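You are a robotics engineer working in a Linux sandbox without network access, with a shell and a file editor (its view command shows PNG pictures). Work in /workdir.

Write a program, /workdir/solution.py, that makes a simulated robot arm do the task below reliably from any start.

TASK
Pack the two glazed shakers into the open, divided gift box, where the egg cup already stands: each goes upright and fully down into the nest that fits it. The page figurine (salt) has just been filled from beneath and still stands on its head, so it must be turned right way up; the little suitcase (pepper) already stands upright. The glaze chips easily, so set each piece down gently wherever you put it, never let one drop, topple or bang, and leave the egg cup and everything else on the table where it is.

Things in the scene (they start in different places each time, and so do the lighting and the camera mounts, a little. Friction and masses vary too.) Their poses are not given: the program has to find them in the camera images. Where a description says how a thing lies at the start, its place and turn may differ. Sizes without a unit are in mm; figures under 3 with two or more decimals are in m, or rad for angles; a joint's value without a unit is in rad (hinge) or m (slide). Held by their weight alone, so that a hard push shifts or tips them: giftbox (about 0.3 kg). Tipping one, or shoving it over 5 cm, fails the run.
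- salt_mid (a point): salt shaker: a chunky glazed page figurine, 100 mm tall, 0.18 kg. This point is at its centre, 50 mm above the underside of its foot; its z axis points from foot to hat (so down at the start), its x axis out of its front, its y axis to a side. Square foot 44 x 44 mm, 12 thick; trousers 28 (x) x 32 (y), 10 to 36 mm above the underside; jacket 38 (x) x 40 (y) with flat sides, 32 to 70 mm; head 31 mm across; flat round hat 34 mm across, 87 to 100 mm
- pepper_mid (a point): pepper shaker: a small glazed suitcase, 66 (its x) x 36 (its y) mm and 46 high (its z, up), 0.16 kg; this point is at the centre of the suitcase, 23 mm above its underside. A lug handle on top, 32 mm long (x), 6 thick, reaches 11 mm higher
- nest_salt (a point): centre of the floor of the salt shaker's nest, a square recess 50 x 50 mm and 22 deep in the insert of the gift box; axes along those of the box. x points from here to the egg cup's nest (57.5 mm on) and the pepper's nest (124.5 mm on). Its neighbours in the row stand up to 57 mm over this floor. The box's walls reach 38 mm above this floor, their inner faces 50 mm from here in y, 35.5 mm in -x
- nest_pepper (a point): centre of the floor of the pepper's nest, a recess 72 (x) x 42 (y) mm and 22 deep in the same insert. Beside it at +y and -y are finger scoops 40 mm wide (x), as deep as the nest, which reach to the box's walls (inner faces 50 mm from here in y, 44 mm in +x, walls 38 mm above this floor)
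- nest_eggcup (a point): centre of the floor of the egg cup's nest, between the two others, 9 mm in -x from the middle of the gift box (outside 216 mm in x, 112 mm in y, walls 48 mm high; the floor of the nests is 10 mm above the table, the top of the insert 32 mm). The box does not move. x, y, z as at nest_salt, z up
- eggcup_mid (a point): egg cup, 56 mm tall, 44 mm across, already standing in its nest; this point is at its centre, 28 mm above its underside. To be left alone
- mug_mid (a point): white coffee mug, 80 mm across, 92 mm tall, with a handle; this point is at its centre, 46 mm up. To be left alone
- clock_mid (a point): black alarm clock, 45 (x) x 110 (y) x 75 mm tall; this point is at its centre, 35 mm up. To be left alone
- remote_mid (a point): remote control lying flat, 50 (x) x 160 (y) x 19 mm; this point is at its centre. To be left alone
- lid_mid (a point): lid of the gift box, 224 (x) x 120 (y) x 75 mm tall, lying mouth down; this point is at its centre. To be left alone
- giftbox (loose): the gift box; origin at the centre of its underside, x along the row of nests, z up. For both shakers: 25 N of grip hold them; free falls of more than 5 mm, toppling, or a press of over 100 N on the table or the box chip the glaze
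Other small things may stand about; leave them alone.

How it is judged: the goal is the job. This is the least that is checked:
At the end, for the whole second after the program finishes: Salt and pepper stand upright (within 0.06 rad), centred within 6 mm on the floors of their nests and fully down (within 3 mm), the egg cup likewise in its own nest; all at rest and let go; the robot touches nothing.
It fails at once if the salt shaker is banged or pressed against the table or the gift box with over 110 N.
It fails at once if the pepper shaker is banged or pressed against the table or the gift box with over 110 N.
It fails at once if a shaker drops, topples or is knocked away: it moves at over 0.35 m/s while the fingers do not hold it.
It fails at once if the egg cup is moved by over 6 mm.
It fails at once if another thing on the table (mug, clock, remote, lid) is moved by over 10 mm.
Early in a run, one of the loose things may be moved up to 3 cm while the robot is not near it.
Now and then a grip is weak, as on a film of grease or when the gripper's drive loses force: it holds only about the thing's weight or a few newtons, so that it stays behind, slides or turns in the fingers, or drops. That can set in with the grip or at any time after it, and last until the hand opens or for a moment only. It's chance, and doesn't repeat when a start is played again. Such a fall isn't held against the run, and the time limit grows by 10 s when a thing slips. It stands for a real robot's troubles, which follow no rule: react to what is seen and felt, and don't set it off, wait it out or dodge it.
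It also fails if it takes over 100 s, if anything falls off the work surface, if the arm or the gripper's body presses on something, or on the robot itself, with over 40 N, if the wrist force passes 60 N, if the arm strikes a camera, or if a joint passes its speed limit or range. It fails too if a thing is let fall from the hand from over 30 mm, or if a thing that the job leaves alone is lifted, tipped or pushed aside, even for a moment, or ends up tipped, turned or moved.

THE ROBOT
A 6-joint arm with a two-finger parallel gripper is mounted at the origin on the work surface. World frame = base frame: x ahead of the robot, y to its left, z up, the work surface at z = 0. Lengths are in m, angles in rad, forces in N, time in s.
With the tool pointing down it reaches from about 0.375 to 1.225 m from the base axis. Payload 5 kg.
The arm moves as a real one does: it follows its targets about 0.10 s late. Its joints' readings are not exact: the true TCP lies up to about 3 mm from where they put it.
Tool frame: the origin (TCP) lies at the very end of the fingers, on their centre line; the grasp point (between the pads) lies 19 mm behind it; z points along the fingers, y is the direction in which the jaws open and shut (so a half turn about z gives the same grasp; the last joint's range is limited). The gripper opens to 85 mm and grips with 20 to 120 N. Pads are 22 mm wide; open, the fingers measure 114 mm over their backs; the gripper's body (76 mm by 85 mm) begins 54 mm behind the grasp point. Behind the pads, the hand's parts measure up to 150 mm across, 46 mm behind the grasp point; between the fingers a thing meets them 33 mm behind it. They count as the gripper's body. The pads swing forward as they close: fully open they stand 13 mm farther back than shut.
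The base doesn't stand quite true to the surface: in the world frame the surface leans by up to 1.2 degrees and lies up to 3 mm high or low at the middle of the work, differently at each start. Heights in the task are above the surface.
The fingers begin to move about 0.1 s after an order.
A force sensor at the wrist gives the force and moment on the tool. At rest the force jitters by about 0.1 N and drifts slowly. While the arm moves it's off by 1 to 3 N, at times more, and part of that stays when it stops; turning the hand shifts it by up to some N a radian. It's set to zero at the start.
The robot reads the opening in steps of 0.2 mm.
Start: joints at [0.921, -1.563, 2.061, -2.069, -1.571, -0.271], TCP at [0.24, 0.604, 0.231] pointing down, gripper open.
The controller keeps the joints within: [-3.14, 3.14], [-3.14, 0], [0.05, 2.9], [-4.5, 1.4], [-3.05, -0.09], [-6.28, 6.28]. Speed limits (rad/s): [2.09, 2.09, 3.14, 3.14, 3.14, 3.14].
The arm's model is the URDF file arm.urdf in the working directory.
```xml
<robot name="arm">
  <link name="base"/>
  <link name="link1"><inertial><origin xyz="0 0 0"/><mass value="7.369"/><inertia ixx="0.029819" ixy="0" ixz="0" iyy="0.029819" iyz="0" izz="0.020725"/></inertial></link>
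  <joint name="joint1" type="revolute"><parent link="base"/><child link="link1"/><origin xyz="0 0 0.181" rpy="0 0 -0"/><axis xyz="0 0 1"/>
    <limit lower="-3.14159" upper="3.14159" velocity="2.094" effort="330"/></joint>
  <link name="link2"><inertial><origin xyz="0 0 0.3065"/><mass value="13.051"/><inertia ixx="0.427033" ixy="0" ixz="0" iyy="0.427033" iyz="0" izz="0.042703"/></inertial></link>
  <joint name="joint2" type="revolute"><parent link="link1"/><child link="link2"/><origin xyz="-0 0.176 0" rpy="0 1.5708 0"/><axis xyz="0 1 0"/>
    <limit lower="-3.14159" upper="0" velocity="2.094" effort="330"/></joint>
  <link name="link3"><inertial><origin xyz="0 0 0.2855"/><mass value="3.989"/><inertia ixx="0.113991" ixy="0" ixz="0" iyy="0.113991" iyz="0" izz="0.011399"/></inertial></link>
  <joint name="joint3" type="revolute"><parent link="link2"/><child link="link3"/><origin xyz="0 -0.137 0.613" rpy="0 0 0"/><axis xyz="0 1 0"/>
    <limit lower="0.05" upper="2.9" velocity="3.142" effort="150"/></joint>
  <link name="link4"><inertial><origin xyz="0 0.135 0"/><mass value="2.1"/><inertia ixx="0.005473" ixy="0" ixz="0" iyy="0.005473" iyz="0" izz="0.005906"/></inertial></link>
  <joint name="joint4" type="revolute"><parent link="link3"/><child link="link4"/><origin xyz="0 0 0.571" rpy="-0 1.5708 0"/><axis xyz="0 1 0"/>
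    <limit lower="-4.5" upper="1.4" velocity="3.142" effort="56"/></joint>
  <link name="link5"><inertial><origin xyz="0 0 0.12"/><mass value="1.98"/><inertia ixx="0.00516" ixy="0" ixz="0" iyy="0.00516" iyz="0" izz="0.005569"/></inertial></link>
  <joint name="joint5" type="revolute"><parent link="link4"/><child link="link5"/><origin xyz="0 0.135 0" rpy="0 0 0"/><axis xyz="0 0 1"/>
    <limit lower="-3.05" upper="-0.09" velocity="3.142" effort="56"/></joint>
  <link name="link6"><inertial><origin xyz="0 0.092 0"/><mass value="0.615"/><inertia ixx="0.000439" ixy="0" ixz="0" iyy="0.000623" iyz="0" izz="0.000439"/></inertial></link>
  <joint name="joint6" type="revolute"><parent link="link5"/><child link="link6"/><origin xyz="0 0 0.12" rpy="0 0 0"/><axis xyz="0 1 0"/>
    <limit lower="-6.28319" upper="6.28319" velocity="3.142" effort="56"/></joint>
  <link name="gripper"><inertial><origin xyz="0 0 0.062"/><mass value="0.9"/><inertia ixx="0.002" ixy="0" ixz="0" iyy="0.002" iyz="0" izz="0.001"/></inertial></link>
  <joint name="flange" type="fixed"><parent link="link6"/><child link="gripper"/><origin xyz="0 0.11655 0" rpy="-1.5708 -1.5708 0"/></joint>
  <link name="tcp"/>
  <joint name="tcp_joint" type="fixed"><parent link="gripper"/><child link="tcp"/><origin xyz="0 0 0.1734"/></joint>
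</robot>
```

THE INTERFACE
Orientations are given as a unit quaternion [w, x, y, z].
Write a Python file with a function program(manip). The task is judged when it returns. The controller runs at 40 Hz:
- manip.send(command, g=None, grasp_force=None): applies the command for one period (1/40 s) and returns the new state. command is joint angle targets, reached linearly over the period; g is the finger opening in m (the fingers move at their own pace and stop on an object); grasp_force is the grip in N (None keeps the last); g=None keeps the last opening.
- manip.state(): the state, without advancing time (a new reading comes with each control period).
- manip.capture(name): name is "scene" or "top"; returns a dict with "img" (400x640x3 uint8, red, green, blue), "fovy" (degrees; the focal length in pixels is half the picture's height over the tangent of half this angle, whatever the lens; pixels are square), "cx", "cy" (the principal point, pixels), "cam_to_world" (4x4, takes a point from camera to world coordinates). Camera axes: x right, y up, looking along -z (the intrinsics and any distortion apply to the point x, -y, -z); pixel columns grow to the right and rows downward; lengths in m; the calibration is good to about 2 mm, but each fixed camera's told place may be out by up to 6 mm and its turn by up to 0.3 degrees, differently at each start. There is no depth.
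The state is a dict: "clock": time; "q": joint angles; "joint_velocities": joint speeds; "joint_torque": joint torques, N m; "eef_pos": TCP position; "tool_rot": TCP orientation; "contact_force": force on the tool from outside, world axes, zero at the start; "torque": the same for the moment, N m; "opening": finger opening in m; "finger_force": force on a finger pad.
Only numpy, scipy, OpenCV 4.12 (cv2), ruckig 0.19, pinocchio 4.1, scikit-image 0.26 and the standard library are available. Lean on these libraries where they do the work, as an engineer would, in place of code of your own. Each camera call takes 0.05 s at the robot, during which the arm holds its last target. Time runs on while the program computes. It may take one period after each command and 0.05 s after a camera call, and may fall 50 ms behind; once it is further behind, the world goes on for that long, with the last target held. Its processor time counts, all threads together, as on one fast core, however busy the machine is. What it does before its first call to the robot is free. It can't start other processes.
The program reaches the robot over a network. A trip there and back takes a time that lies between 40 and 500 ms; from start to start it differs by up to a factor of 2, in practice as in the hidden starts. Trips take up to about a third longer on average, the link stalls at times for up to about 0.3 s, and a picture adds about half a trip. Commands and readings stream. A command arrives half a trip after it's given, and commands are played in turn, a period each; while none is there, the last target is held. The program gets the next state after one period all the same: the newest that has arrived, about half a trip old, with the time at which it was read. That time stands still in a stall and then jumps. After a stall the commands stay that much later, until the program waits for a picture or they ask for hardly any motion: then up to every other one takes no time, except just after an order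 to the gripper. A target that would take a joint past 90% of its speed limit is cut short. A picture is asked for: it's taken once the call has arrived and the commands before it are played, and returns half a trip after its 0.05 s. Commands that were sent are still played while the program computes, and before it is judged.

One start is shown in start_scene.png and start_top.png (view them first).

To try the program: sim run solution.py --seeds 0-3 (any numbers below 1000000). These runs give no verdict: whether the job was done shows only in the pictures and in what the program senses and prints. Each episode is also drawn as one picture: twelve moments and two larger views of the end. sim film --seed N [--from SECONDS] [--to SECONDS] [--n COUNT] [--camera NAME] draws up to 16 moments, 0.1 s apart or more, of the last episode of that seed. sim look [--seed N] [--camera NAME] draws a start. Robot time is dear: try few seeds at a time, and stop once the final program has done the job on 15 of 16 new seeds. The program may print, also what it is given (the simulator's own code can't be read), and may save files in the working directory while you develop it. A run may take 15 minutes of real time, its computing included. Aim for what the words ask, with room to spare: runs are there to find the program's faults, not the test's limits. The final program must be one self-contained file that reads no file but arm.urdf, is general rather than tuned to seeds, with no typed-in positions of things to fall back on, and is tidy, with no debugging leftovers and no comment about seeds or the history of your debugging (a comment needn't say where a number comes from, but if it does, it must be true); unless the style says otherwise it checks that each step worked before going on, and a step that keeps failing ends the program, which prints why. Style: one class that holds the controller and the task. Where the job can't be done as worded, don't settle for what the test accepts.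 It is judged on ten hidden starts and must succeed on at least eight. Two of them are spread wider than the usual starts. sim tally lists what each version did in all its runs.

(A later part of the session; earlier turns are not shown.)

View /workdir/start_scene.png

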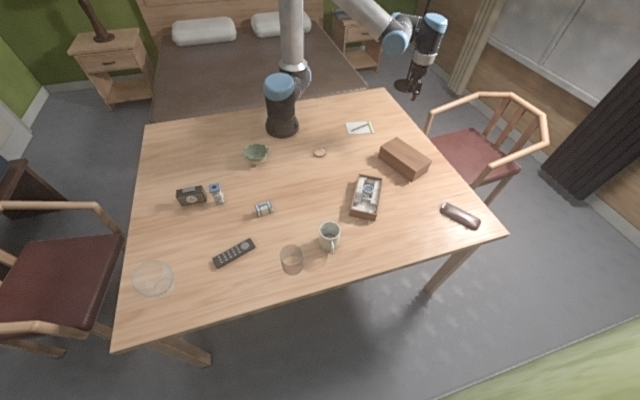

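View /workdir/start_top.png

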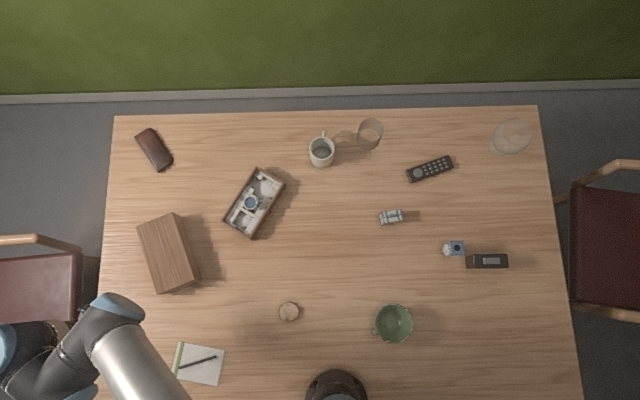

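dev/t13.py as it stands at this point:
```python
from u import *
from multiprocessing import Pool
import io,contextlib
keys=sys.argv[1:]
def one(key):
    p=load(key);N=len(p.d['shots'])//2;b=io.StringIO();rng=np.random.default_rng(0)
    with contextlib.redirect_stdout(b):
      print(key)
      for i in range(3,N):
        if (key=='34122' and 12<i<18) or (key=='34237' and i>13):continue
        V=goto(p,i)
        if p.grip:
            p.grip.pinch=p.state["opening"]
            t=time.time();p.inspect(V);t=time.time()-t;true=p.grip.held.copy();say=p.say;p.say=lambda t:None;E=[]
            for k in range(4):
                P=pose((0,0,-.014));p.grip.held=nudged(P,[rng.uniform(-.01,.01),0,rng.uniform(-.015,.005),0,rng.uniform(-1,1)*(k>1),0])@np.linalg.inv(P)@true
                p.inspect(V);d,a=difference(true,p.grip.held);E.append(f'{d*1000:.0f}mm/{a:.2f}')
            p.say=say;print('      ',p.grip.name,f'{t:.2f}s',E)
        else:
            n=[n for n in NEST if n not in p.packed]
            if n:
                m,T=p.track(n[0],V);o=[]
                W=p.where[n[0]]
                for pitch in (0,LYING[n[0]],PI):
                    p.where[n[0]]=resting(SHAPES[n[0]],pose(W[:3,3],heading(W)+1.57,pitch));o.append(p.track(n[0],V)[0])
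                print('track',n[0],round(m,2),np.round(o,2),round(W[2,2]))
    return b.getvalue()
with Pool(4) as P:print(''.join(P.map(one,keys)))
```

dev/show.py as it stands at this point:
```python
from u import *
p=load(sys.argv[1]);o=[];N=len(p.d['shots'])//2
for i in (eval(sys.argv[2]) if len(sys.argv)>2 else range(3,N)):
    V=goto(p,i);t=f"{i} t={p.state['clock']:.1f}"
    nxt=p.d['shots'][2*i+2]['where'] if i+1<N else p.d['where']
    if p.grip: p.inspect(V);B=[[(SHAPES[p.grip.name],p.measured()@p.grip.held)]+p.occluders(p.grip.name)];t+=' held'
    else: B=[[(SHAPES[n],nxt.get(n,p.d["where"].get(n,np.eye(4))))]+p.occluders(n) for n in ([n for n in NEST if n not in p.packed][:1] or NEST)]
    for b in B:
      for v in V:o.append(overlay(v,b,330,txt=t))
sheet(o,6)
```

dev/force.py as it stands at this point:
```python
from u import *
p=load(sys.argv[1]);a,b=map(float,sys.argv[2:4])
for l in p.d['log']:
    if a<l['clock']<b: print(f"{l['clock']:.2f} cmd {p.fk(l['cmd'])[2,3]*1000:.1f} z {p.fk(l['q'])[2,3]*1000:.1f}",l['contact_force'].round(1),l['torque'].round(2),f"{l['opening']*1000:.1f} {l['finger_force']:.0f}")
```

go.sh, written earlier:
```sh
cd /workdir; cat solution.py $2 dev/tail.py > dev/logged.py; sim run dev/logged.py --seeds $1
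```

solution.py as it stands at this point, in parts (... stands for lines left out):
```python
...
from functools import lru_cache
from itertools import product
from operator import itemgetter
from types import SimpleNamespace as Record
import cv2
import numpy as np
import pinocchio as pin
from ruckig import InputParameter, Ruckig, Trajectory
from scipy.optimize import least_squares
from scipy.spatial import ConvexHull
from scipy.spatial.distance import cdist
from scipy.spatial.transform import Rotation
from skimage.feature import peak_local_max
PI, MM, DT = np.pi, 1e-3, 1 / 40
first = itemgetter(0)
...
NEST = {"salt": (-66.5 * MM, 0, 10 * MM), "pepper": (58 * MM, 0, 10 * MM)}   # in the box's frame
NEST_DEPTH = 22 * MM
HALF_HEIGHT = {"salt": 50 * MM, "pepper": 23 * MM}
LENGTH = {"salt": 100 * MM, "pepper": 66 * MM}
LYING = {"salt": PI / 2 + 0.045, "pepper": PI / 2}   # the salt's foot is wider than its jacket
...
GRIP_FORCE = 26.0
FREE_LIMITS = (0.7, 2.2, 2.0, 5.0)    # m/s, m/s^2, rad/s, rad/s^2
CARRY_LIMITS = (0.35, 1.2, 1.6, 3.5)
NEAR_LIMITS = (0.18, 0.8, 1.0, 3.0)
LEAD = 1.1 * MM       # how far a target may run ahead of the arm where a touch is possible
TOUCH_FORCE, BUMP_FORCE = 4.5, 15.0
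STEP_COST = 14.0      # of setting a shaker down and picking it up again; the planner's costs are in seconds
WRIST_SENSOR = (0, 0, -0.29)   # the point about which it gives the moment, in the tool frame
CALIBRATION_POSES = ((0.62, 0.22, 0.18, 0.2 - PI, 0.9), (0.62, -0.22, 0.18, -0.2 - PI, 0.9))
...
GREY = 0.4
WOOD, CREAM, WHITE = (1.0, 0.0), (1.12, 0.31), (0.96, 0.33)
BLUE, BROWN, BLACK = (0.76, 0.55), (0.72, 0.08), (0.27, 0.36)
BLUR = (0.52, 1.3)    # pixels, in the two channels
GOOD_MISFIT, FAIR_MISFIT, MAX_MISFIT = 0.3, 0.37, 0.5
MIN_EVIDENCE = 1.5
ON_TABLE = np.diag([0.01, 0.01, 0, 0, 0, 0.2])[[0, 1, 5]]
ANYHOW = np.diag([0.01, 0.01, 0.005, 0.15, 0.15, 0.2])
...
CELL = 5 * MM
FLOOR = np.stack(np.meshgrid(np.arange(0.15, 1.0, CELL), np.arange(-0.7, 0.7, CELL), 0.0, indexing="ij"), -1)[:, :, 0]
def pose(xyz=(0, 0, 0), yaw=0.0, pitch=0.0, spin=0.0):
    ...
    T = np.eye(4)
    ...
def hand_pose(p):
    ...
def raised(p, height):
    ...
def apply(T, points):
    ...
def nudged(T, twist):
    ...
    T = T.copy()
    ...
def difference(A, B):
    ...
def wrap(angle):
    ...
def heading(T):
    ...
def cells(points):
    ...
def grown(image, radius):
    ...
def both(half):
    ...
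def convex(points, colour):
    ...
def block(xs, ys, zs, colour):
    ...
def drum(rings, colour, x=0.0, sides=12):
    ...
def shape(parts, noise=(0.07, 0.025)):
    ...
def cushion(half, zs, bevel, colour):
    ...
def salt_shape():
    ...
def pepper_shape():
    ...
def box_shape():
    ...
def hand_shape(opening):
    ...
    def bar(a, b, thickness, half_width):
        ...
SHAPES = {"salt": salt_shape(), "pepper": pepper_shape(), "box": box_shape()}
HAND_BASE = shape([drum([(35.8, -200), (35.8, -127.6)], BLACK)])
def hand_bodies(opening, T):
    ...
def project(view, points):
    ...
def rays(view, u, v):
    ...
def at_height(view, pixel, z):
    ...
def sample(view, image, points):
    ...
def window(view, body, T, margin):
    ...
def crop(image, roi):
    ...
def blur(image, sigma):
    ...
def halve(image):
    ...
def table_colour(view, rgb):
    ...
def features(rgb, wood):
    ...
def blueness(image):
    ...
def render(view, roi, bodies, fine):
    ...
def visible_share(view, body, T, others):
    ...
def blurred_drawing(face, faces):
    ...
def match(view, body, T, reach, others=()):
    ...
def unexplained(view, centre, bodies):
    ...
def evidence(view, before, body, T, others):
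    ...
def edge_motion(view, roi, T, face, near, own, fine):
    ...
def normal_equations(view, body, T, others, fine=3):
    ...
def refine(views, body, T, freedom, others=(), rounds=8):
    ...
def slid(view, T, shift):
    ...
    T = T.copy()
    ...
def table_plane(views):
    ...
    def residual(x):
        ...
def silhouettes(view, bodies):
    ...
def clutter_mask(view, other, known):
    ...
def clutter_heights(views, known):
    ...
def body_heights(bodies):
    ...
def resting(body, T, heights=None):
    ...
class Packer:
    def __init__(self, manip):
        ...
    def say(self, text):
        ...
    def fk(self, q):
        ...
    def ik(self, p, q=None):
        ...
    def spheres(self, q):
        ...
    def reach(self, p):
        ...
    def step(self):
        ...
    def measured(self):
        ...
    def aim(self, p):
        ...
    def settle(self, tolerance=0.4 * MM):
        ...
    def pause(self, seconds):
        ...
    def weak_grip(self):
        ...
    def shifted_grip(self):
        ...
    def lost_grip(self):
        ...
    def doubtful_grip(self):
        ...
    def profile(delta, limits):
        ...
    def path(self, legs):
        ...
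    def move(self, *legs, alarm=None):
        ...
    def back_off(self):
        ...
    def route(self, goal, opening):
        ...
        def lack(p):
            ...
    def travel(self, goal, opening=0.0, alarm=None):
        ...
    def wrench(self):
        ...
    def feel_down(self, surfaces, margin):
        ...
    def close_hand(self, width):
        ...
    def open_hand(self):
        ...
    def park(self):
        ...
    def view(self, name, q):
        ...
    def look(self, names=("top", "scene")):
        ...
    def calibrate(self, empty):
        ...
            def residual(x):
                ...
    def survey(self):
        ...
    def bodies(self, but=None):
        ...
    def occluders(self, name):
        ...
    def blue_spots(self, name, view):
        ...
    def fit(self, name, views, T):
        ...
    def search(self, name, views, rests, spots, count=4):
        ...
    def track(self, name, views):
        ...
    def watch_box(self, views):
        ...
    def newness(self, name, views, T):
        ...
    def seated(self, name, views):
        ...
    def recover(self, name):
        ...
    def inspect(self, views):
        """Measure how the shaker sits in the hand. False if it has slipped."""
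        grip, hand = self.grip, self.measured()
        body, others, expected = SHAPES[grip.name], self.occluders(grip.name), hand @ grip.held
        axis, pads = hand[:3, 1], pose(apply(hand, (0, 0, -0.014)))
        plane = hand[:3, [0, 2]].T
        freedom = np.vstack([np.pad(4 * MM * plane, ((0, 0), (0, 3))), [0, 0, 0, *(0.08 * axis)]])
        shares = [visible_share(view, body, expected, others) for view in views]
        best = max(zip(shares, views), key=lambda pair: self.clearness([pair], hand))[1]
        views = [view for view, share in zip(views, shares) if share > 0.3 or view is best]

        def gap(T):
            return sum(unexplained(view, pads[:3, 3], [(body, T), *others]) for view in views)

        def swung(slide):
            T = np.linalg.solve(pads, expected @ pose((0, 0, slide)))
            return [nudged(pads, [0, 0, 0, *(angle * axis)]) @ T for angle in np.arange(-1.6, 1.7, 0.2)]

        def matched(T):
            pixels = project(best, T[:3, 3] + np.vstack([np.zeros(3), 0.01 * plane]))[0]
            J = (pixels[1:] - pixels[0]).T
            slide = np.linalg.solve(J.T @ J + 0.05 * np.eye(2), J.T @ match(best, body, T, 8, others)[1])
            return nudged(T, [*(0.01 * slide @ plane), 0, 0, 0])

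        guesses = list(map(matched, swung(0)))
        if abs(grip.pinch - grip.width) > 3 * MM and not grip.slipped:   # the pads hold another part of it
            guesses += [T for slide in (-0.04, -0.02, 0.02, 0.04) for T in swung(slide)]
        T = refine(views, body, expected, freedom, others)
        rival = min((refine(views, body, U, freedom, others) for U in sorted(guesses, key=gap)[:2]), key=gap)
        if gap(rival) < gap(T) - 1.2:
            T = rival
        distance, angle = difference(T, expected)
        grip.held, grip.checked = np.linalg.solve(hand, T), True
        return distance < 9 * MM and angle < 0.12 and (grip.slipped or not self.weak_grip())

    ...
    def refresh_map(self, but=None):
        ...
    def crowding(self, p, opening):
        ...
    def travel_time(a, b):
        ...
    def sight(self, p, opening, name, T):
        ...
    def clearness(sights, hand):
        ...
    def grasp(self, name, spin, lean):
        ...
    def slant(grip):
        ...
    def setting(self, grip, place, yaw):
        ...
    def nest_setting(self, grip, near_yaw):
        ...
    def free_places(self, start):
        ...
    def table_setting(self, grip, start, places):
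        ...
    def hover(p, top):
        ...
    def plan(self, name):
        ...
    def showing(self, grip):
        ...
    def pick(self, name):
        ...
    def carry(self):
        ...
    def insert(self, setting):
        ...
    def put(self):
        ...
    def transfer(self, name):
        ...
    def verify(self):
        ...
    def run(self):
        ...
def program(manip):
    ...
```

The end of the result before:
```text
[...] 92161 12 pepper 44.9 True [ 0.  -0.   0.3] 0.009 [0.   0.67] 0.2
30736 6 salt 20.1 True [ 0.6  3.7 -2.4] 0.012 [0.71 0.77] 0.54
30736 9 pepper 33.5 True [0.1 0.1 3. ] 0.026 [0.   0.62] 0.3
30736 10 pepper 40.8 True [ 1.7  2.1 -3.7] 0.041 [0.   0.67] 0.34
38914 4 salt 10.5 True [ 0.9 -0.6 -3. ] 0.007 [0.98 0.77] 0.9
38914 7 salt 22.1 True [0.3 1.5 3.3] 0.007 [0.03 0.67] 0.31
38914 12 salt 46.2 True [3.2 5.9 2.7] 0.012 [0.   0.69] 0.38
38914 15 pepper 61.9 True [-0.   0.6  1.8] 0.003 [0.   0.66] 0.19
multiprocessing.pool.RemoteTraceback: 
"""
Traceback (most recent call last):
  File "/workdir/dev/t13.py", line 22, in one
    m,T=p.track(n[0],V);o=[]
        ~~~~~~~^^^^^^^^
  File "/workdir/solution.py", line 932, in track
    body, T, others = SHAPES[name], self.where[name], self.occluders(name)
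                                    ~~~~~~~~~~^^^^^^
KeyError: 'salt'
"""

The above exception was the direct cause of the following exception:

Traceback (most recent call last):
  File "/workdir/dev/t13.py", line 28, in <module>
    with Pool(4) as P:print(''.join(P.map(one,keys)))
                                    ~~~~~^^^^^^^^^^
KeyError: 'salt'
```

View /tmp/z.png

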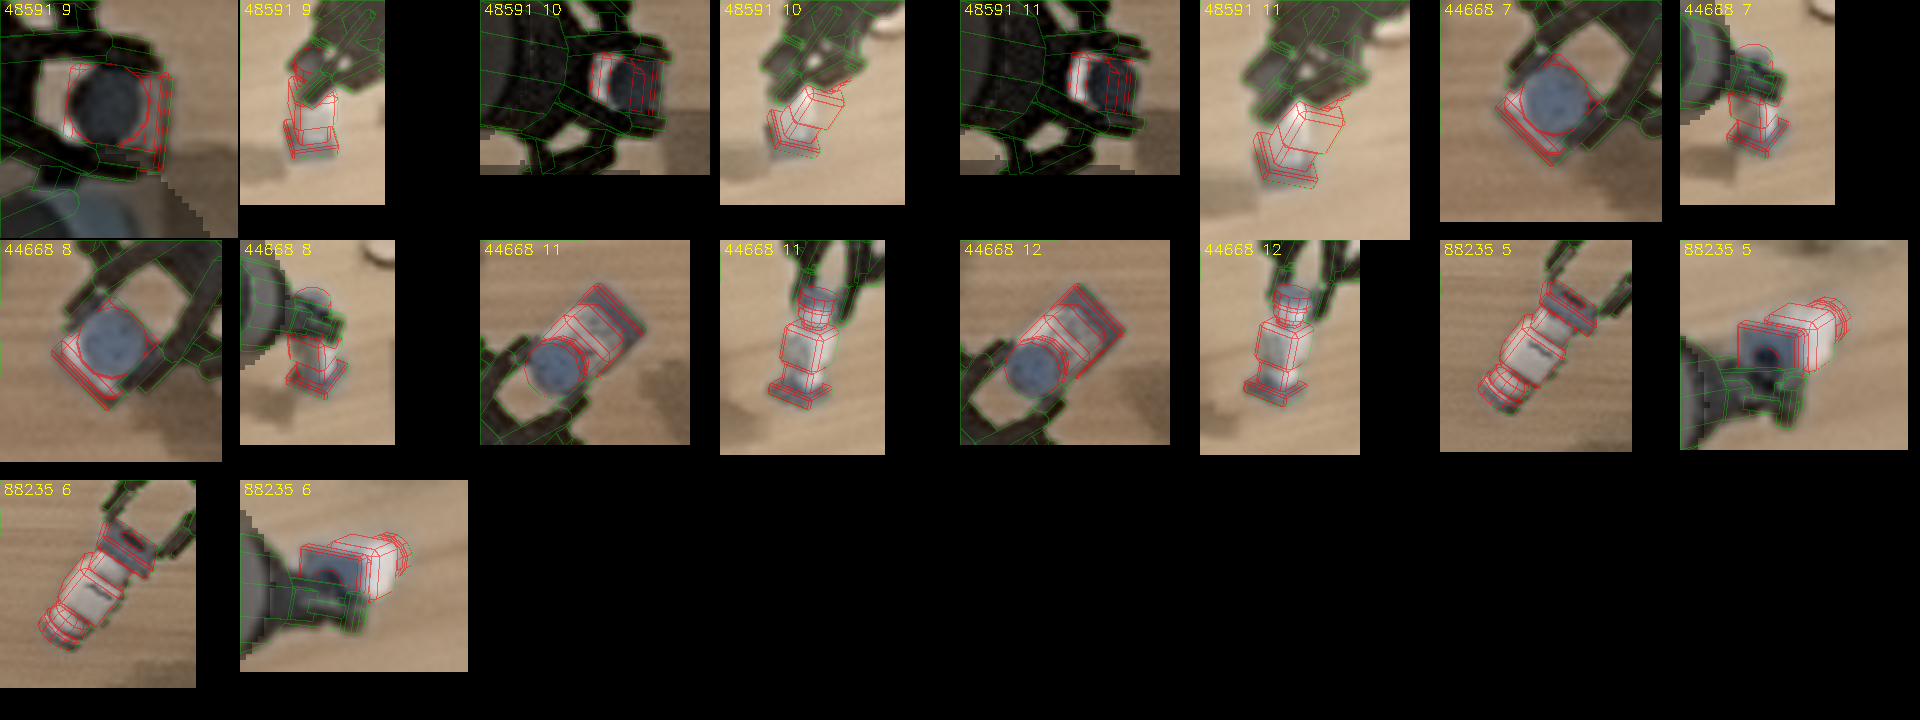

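```bash
cd /workdir && sed -i 's/ > 3 \* MM and not grip.slipped:   # the pads/ > 3 * MM:   # the pads/' solution.py && cd dev && sed -i 's/            if n:$/            if 0:/' t13.py && python t13.py 44668 88235 39882 59992 92161 30736 38914 34237| grep -v track
```

```bash
cd /workdir && sh dev/go.sh 19-22 dev/drop.py
```

```text
44668
       salt 0.37s ['0mm/0.00', '0mm/0.00', '0mm/0.00', '1mm/0.00']
       salt 0.50s ['0mm/0.01', '0mm/0.00', '0mm/0.01', '0mm/0.01']
       salt 1.18s ['2mm/0.00', '3mm/0.00', '3mm/0.01', '2mm/0.01']
       salt 0.96s ['0mm/0.00', '0mm/0.00', '0mm/0.00', '1mm/0.00']
       salt 0.62s ['0mm/0.00', '0mm/0.00', '0mm/0.00', '0mm/0.01']
       salt 1.58s ['2mm/0.02', '2mm/0.02', '2mm/0.03', '2mm/0.02']
       salt 0.79s ['0mm/0.00', '0mm/0.00', '1mm/0.01', '1mm/0.01']
       salt 0.38s ['0mm/0.00', '1mm/0.00', '0mm/0.00', '1mm/0.06']
       pepper 0.36s ['0mm/0.00', '1mm/0.01', '1mm/0.03', '12mm/0.87']
88235
       salt 0.91s ['0mm/0.00', '1mm/0.00', '0mm/0.00', '0mm/0.00']
       salt 1.17s ['1mm/0.01', '0mm/0.00', '0mm/0.00', '0mm/0.01']
       salt 0.83s ['0mm/0.00', '1mm/0.00', '5mm/0.11', '1mm/0.01']
       salt 0.34s ['0mm/0.00', '0mm/0.00', '0mm/0.00', '0mm/0.00']
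       pepper 0.35s ['0mm/0.01', '0mm/0.00', '1mm/0.04', '3mm/1.11']
39882
       salt 0.42s ['0mm/0.00', '0mm/0.00', '0mm/0.00', '0mm/0.00']
       salt 0.20s ['1mm/0.01', '0mm/0.00', '0mm/0.00', '0mm/0.01']
       pepper 0.20s ['1mm/0.01', '0mm/0.01', '3mm/0.03', '1mm/0.05']
59992
       salt 0.52s ['0mm/0.01', '0mm/0.01', '0mm/0.02', '0mm/0.03']
       salt 0.58s ['0mm/0.00', '0mm/0.00', '0mm/0.00', '0mm/0.00']
       pepper 0.20s ['1mm/0.00', '1mm/0.01', '16mm/0.60', '3mm/0.11']
92161
       salt 0.44s ['0mm/0.00', '0mm/0.00', '0mm/0.01', '1mm/0.01']
       salt 0.64s ['0mm/0.01', '0mm/0.00', '0mm/0.00', '0mm/0.00']
       salt 0.33s ['1mm/0.01', '1mm/0.01', '1mm/0.01', '1mm/0.03']
       pepper 0.26s ['0mm/0.00', '0mm/0.00', '2mm/0.06', '1mm/0.04']
30736
       salt 0.40s ['0mm/0.00', '0mm/0.00', '0mm/0.00', '0mm/0.00']
       pepper 0.22s ['3mm/0.04', '0mm/0.01', '17mm/0.80', '1mm/0.03']
       pepper 0.25s ['1mm/0.02', '0mm/0.00', '12mm/0.60', '2mm/0.11']
38914
       salt 0.82s ['0mm/0.00', '0mm/0.00', '0mm/0.01', '1mm/0.00']
       salt 0.35s ['2mm/0.00', '0mm/0.00', '0mm/0.01', '0mm/0.02']
       salt 0.24s ['1mm/0.00', '0mm/0.00', '1mm/0.00', '0mm/0.01']
       pepper 0.28s ['0mm/0.00', '0mm/0.00', '1mm/0.03', '1mm/0.03']
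34237
       salt 0.58s ['0mm/0.00', '0mm/0.00', '0mm/0.01', '2mm/0.00']
       salt 0.53s ['1mm/0.02', '0mm/0.00', '1mm/0.02', '0mm/0.01']
       pepper 0.32s ['1mm/0.00', '0mm/0.01', '16mm/0.63', '1mm/0.08']
```

```text
seed 19: ran (64.86 s, 5.42 s of it while the program computed)
  peaks (forces smoothed over 0.04 s; joint_speed as a share of its limit): {'wrist_N': 19.9, 'joint_speed': 0.74}
  printed:
      3.8 s  the box is at [0.533 0.228 0.   ]
      3.8 s  the salt is at [ 0.443 -0.374  0.05 ]
      3.8 s  the pepper is at [ 0.504 -0.148  0.023]
     11.0 s  #### FORCED 4 at [ 0.479 -0.309  0.101 -2.895 -0.847]
     11.4 s  the salt does not land where it should
     11.4 s  the salt has slipped out of the hand
     14.5 s  the salt is at [ 0.472 -0.292  0.02 ]
     26.7 s  #### FORCED 3 at [ 0.47   0.265  0.107 -3.672 -0.752]
     27.0 s  the salt does not land where it should
     29.8 s  the salt has slipped in the fingers
     35.9 s  the salt is set down on the table
     47.2 s  the salt is in its nest
     49.3 s  the pepper has moved by 28 mm
     60.8 s  the pepper is in its nest
     63.1 s  both shakers are packed
    log 75145
seed 20: ran (56.42 s, 4.03 s of it while the program computed)
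  peaks (forces smoothed over 0.04 s; joint_speed as a share of its limit): {'wrist_N': 20.83, 'joint_speed': 0.75}
  printed:
      3.8 s  the box is at [0.554 0.225 0.   ]
      3.8 s  the salt is at [ 0.548 -0.185  0.05 ]
      3.8 s  the pepper is at [ 0.557 -0.408  0.023]
      5.8 s  the salt has moved by 21 mm
     10.3 s  #### FORCED 3 at [ 0.549 -0.149  0.102 -1.711 -0.756]
     11.3 s  the salt has slipped out of the hand
     14.2 s  the salt is at [ 0.533 -0.158  0.02 ]
     27.1 s  the salt is in its nest
     34.5 s  #### FORCED 14 at [ 0.555 -0.005  0.057 -2.588  0.7  ]
     35.0 s  the pepper has slipped in the fingers
     36.6 s  the pepper has slipped out of the hand
     39.8 s  the pepper is at [0.575 0.004 0.023]
     52.4 s  the pepper is in its nest
     54.9 s  both shakers are packed
    log 64920
seed 21: ran (59.8 s, 6.43 s of it while the program computed)
  peaks (forces smoothed over 0.04 s; joint_speed as a share of its limit): {'wrist_N': 15.95, 'joint_speed': 0.74}
  printed:
      3.7 s  the box is at [0.54  0.266 0.   ]
      3.7 s  the salt is at [ 0.596 -0.299  0.05 ]
      3.7 s  the pepper is at [ 0.531 -0.417  0.023]
     13.3 s  the salt is set down on the table
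     18.0 s  #### FORCED 14 at [ 0.577 -0.081  0.065 -4.234  0.772]
     19.2 s  the salt has slipped out of the hand
     21.9 s  the salt is at [ 0.571 -0.066  0.02 ]
     31.9 s  #### FORCED 14 at [ 0.477  0.3    0.085 -3.635 -0.756]
     32.7 s  the salt has met the rim of its nest
     33.9 s  the salt has met the rim of its nest
     35.1 s  the salt has met the rim of its nest
     36.5 s  the salt has met the rim of its nest
     36.9 s  the salt does not land where it should
     39.0 s  the salt has slipped in the fingers
     44.0 s  the salt is set down on the table
     45.8 s  the salt is not seen clearly where it was
     47.2 s  the salt is at [0.38  0.436 0.05 ]
     49.7 s  the salt is not seen clearly where it was
     51.1 s  the salt is at [0.38  0.436 0.05 ]
     53.1 s  the salt is not seen clearly where it was
     54.5 s  the salt is at [0.38  0.436 0.05 ]
     56.5 s  the salt is not seen clearly where it was
     57.9 s  the salt is at [0.38  0.436 0.05 ]
     57.9 s  stopped: the salt is never seen in the same place twice
    log 79550
seed 22: ran (47.14 s, 4.74 s of it while the program computed)
  peaks (forces smoothed over 0.04 s; joint_speed as a share of its limit): {'wrist_N': 13.4, 'joint_speed': 0.75}
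  printed:
      3.7 s  the box is at [0.582 0.211 0.   ]
      3.7 s  the salt is at [ 0.482 -0.42   0.05 ]
      3.7 s  the pepper is at [ 0.649 -0.175  0.023]
      6.8 s  the salt has moved by 19 mm
     11.2 s  #### FORCED 14 at [ 0.499 -0.245  0.102 -4.851 -0.77 ]
     12.3 s  the salt has slipped out of the hand
     16.3 s  the salt is at [ 0.561 -0.215  0.02 ]
     31.3 s  the salt is in its nest
     39.6 s  #### FORCED 14 at [ 0.639  0.221  0.086 -6.097 -0.034]
     39.9 s  the pepper does not land where it should
     40.9 s  the pepper has slipped out of the hand
     43.4 s  the pepper is in its nest
     45.6 s  both shakers are packed
    log 37892
seed 19 drawn, picture: /workdir/pics/film_34_19.png
seed 20 drawn, picture: /workdir/pics/film_34_20.png
seed 21 drawn, picture: /workdir/pics/film_34_21.png
seed 22 drawn, picture: /workdir/pics/film_34_22.png
4 run
```

```bash
cd /workdir/dev && python show.py 79550 "range(8,15)"; python force.py 79550 31.5 33.2; python force.py 79550 36.2 37.5
```

View /tmp/z.png

View /workdir/pics/film_34_21.png

```text
31.52 cmd 99.8 z 105.6 [-0.3 -0.2 -1.6] [-0.79 -1.56  0.03] 39.6 26
31.55 cmd 98.6 z 105.2 [-0.2 -0.2 -1.1] [-0.78 -1.53  0.04] 39.6 26
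31.57 cmd 97.3 z 104.6 [-0.6  0.  -1.1] [-0.77 -1.55  0.04] 39.6 26
31.60 cmd 96.1 z 103.8 [-0.4 -0.  -1.2] [-0.77 -1.55  0.03] 39.6 26
31.62 cmd 94.8 z 102.8 [-0.6 -0.3 -1.7] [-0.79 -1.57  0.02] 39.6 26
31.65 cmd 93.6 z 101.7 [-0.3 -0.3 -1.7] [-0.78 -1.59  0.03] 39.6 26
31.68 cmd 92.3 z 100.5 [ 0.  -0.7 -1.2] [-0.8  -1.59  0.04] 39.6 26
31.70 cmd 91.1 z 99.3 [-0.3 -0.2 -1.4] [-0.82 -1.58  0.04] 39.6 26
31.73 cmd 89.8 z 98.0 [-0.2 -0.2 -0.9] [-0.8  -1.59  0.04] 39.6 26
31.75 cmd 88.6 z 96.8 [-0.4 -0.3 -1.1] [-0.81 -1.59  0.02] 39.6 26
31.77 cmd 87.7 z 95.5 [-0.3 -0.4 -1.4] [-0.8  -1.59  0.03] 39.6 26
31.80 cmd 86.9 z 94.3 [ 0.6 -0.6 -1.5] [-0.81 -1.59  0.03] 39.6 26
31.82 cmd 86.3 z 93.0 [ 0.3 -0.5 -1.1] [-0.8  -1.6   0.03] 39.6 26
31.85 cmd 85.8 z 91.8 [ 0.1 -0.7 -0.9] [-0.8  -1.6   0.03] 39.6 26
31.88 cmd 85.4 z 90.6 [ 0.  -0.4 -1.5] [-0.82 -1.62  0.03] 39.6 26
31.90 cmd 85.1 z 89.4 [-0.2 -0.5 -1.7] [-0.82 -1.63  0.04] 39.6 26
31.93 cmd 84.9 z 88.4 [-0.5 -0.2 -1.9] [-0.84 -1.63  0.05] 39.6 26
31.95 cmd 84.9 z 87.5 [-0.5 -0.2 -2. ] [-0.83 -1.64  0.06] 39.6 26
31.98 cmd 84.9 z 86.8 [-0.6 -0.  -2.2] [-0.84 -1.63  0.03] 39.6 26
32.00 cmd 84.9 z 86.2 [-0.7 -0.2 -2.1] [-0.83 -1.63  0.03] 39.6 26
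32.02 cmd 84.9 z 85.7 [-0.5 -0.2 -1.9] [-0.81 -1.61  0.03] 39.6 26
32.05 cmd 84.6 z 85.3 [-0.5 -0.2 -2.3] [-0.82 -1.64  0.03] 39.6 26
32.08 cmd 84.3 z 85.1 [-0.3 -0.2 -2.1] [-0.82 -1.61  0.03] 39.6 26
32.10 cmd 84.1 z 84.9 [-0.2 -0.3 -0.1] [-0.65 -1.29  0.03] 41.1 0
32.12 cmd 83.8 z 84.9 [ 0. -0.  0.] [-0.65 -1.3   0.03] 41.5 0
32.14 cmd 83.8 z 84.8 [-0.4 -0.1  0.1] [-0.66 -1.28  0.02] 41.5 0
32.17 cmd 83.7 z 84.7 [-1.3 -1.4  1. ] [-0.76 -1.09  0.2 ] 41.5 0
32.20 cmd 83.6 z 84.6 [-0.3 -0.5 -0. ] [-0.68 -1.26  0.07] 41.5 0
32.23 cmd 83.5 z 84.4 [-0.2 -0.3 -0.1] [-0.63 -1.26  0.03] 41.5 0
32.25 cmd 83.3 z 84.2 [-0.  -0.2 -0. ] [-0.65 -1.28  0.03] 41.5 0
32.27 cmd 83.1 z 84.0 [-0.1 -0.4 -0. ] [-0.64 -1.29  0.02] 41.5 0
32.30 cmd 82.9 z 83.9 [-0.4 -0.2  0.1] [-0.64 -1.29  0.02] 41.5 0
32.33 cmd 82.8 z 83.8 [-0.4 -0.5  0. ] [-0.64 -1.26  0.03] 41.5 0
32.35 cmd 82.7 z 83.7 [ 0.2 -0.2  0.1] [-0.64 -1.28  0.02] 41.5 0
32.38 cmd 82.6 z 83.5 [-0.1 -0.1  0.2] [-0.63 -1.28  0.02] 41.5 0
32.40 cmd 82.4 z 83.4 [-0.2 -0.2  0.2] [-0.64 -1.28  0.02] 41.5 0
32.42 cmd 82.3 z 83.2 [-0.1 -0.3  0.3] [-0.65 -1.28  0.02] 41.5 0
32.45 cmd 82.1 z 83.1 [ 1.5 -1.3  5.2] [-0.42 -0.7   0.03] 39.2 12
32.48 cmd 83.1 z 83.1 [ 1.4 -3.   9.6] [-0.51  0.    0.37] 38.4 25
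32.49 cmd 83.1 z 83.0 [ 0.1 -3.2 10.7] [-0.47  0.45  0.54] 38.4 25
32.52 cmd 83.1 z 83.0 [-0.5 -3.3 14.1] [-0.21  1.18  0.62] 38.4 26
32.55 cmd 83.1 z 82.9 [-1.  -3.7 16.7] [-0.03  1.8   0.73] 38.4 26
32.58 cmd 83.1 z 82.9 [-1.  -3.5 15.6] [-0.09  1.64  0.69] 38.4 26
32.60 cmd 83.1 z 83.1 [-0.5 -2.7  9.1] [-0.47  0.48  0.54] 38.4 25
32.62 cmd 83.1 z 83.2 [-0.3 -2.3  5.8] [-0.66 -0.22  0.41] 38.4 26
32.65 cmd 83.1 z 83.2 [ 0.5 -1.7  4.2] [-0.71 -0.64  0.29] 38.4 26
32.67 cmd 83.1 z 83.2 [ 0.3 -1.5  3.6] [-0.7  -0.8   0.24] 38.4 26
32.70 cmd 83.1 z 83.2 [ 0.5 -1.2  3.3] [-0.71 -0.86  0.19] 38.4 26
32.73 cmd 83.2 z 83.2 [ 0.7 -1.6  3.4] [-0.67 -0.89  0.17] 38.4 26
32.75 cmd 83.5 z 83.2 [ 0.7 -1.2  3.2] [-0.66 -0.91  0.14] 38.4 26
32.77 cmd 84.0 z 83.2 [ 0.8 -1.3  3.3] [-0.65 -0.91  0.15] 38.4 26
32.80 cmd 84.6 z 83.2 [ 0.9 -1.   3.4] [-0.66 -0.92  0.15] 38.4 26
32.83 cmd 85.2 z 83.2 [ 0.7 -1.2  3. ] [-0.68 -0.98  0.13] 38.4 26
32.85 cmd 85.7 z 83.3 [ 0.6 -0.9  1.5] [-0.72 -1.18  0.09] 38.4 26
32.88 cmd 86.0 z 83.4 [ 0.  -0.4 -1.3] [-0.81 -1.52  0.05] 38.2 26
32.90 cmd 86.1 z 83.6 [-0.2 -0.1 -2. ] [-0.82 -1.61  0.04] 38.2 26
32.92 cmd 86.1 z 83.9 [-0.3 -0.4 -1.9] [-0.83 -1.63  0.04] 38.2 26
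32.95 cmd 86.1 z 84.3 [-0.1  0.1 -1.4] [-0.81 -1.6   0.04] 38.2 26
32.98 cmd 86.1 z 84.8 [-0.1 -0.  -1.1] [-0.81 -1.58  0.04] 38.2 26
33.00 cmd 86.1 z 85.2 [-0.1 -0.3 -1. ] [-0.8  -1.56  0.04] 38.2 26
33.02 cmd 86.1 z 85.5 [-0.   0.1 -1.2] [-0.8  -1.57  0.03] 38.2 26
33.05 cmd 86.1 z 85.7 [ 0.1 -0.3 -1.6] [-0.8  -1.58  0.03] 38.2 26
33.08 cmd 86.1 z 85.9 [-0.3 -0.3 -1.7] [-0.81 -1.56  0.03] 38.2 26
33.10 cmd 86.1 z 85.9 [-0.4 -0.5 -1.5] [-0.79 -1.56  0.05] 38.2 26
33.12 cmd 86.1 z 86.0 [-0.4 -0.1 -1.8] [-0.81 -1.57  0.05] 38.2 26
33.15 cmd 85.7 z 86.0 [-0.4 -0.3 -1.6] [-0.82 -1.59  0.04] 38.2 26
33.17 cmd 85.3 z 86.0 [-0.2 -0.3 -1.8] [-0.81 -1.58  0.04] 38.2 26
36.23 cmd 82.4 z 83.4 [ 1.2 -1.4  4.2] [-0.61 -0.87  0.15] 38.2 27
36.25 cmd 83.4 z 83.3 [ 1.8 -2.4  5.9] [-0.62 -0.62  0.23] 38.2 27
36.27 cmd 83.4 z 83.2 [ 1.8 -2.7  7.9] [-0.61 -0.34  0.35] 38.2 27
36.30 cmd 83.4 z 83.2 [ 1.9 -3.6 10.1] [-0.6  -0.03  0.45] 38.2 28
36.33 cmd 83.4 z 83.1 [ 2.1 -4.2 11.8] [-0.59  0.34  0.59] 38.2 28
36.34 cmd 83.4 z 83.1 [ 1.7 -4.3 11.7] [-0.61  0.38  0.6 ] 38.2 28
36.38 cmd 83.4 z 83.2 [ 0.7 -2.2  4. ] [-0.74 -0.8   0.28] 38.2 27
36.40 cmd 83.4 z 83.3 [ 0.1 -1.   1.9] [-0.75 -1.12  0.14] 38.2 27
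36.42 cmd 83.4 z 83.4 [ 0.2 -0.6  1.2] [-0.73 -1.24  0.1 ] 38.2 26
36.45 cmd 83.4 z 83.4 [ 0.2 -0.5  0.9] [-0.7  -1.29  0.05] 38.2 26
36.48 cmd 83.4 z 83.4 [ 0.3 -0.4  0.7] [-0.7  -1.31  0.04] 38.2 26
36.50 cmd 83.5 z 83.4 [ 0.4 -0.4  0.8] [-0.67 -1.34  0.03] 38.2 26
36.52 cmd 83.8 z 83.4 [ 0.5 -0.4  0.8] [-0.65 -1.31  0.02] 38.2 26
36.55 cmd 84.3 z 83.4 [ 0.8 -0.6  0.7] [-0.66 -1.32  0.  ] 38.2 26
36.58 cmd 84.9 z 83.4 [ 0.6 -0.3  0.8] [-0.65 -1.34 -0.  ] 38.2 26
36.60 cmd 85.5 z 83.5 [ 0.4 -0.1  0.5] [-0.66 -1.37 -0.  ] 38.2 26
36.62 cmd 86.0 z 83.5 [ 0.3 -0.1 -0.5] [-0.71 -1.5  -0.02] 38.2 26
36.65 cmd 86.3 z 83.6 [-0.6  0.3 -1.8] [-0.82 -1.62  0.05] 38.2 26
36.67 cmd 86.4 z 83.8 [-0.4 -0.1 -1.8] [-0.83 -1.62  0.04] 38.2 26
36.70 cmd 86.4 z 84.2 [-0.4 -0.1 -2. ] [-0.81 -1.62  0.04] 38.2 26
36.73 cmd 86.4 z 84.6 [-0.5 -0.3 -1.7] [-0.83 -1.6   0.04] 38.2 26
36.75 cmd 86.4 z 85.1 [-0.3 -0.4 -1.7] [-0.81 -1.58  0.03] 38.2 26
36.77 cmd 86.4 z 85.5 [-0.1 -0.5 -1.7] [-0.8  -1.56  0.03] 38.2 26
36.80 cmd 86.4 z 85.8 [-0.2 -0.3 -1.3] [-0.79 -1.56  0.02] 38.2 26
36.83 cmd 86.4 z 86.0 [-0.2 -0.1 -1.4] [-0.79 -1.59  0.04] 38.2 26
36.85 cmd 86.4 z 86.2 [-0.3 -0.  -1.3] [-0.78 -1.56  0.03] 38.2 26
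36.88 cmd 86.4 z 86.2 [-0.5 -0.2 -1.5] [-0.81 -1.56  0.03] 38.2 26
36.90 cmd 86.4 z 86.3 [-0.2 -0.3 -1.8] [-0.82 -1.56  0.05] 38.2 26
36.92 cmd 86.4 z 86.3 [-0.2 -0.2 -1.8] [-0.81 -1.54  0.03] 38.2 26
36.95 cmd 86.4 z 86.3 [-0.3 -0.2 -1.9] [-0.81 -1.57  0.03] 38.2 26
36.98 cmd 86.6 z 86.3 [-0.   0.1 -1.8] [-0.8  -1.6   0.02] 38.2 26
37.00 cmd 87.1 z 86.3 [ 0.  -0.1 -1.5] [-0.79 -1.59  0.01] 38.2 26
37.02 cmd 88.0 z 86.3 [ 0.1 -0.2 -1.6] [-0.78 -1.6   0.02] 38.2 26
37.05 cmd 89.5 z 86.3 [-0.1 -0.1 -1.7] [-0.79 -1.59  0.02] 38.2 26
37.08 cmd 91.8 z 86.3 [-0.2 -0.3 -1.9] [-0.83 -1.57  0.04] 38.2 26
37.10 cmd 94.8 z 86.4 [-0.4 -0.2 -2.1] [-0.85 -1.61  0.05] 38.2 26
37.12 cmd 98.5 z 86.6 [-0.2 -0.1 -2. ] [-0.84 -1.63  0.04] 38.2 26
37.15 cmd 102.8 z 87.1 [-0.4 -0.2 -2.3] [-0.85 -1.67  0.03] 38.2 26
37.17 cmd 107.5 z 87.9 [-0.2 -0.2 -2.5] [-0.86 -1.7   0.05] 38.2 26
37.20 cmd 112.6 z 89.3 [-0.8  0.3 -2.9] [-0.89 -1.73  0.03] 38.2 26
37.23 cmd 117.7 z 91.2 [-0.9  0.4 -3.4] [-0.88 -1.75  0.02] 38.2 26
37.25 cmd 122.9 z 93.8 [-0.9  0.7 -3.6] [-0.89 -1.75  0.04] 38.2 26
37.27 cmd 127.9 z 97.0 [-1.3  0.  -4.2] [-0.91 -1.73  0.06] 38.2 26
37.30 cmd 132.6 z 100.8 [-0.8 -0.2 -4.1] [-0.89 -1.71  0.04] 38.2 26
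37.33 cmd 136.8 z 105.1 [-0.3 -0.2 -3.2] [-0.86 -1.66  0.04] 38.2 26
37.35 cmd 140.4 z 109.8 [-0.1  0.2 -3.2] [-0.84 -1.66  0.04] 38.2 26
37.37 cmd 143.3 z 113.0 [-0.3 -0.3 -3.1] [-0.85 -1.63  0.04] 38.2 26
37.40 cmd 145.4 z 119.6 [ 0.  -0.5 -1.5] [-0.8  -1.58  0.04] 38.2 26
37.42 cmd 146.8 z 124.5 [-0.1 -0.5 -1.8] [-0.78 -1.54  0.04] 38.2 26
37.45 cmd 147.5 z 129.2 [-0.8  0.1 -0.4] [-0.75 -1.51  0.04] 38.2 26
37.48 cmd 147.7 z 133.5 [ 0.2  0.  -1.3] [-0.75 -1.45  0.01] 38.2 26
```

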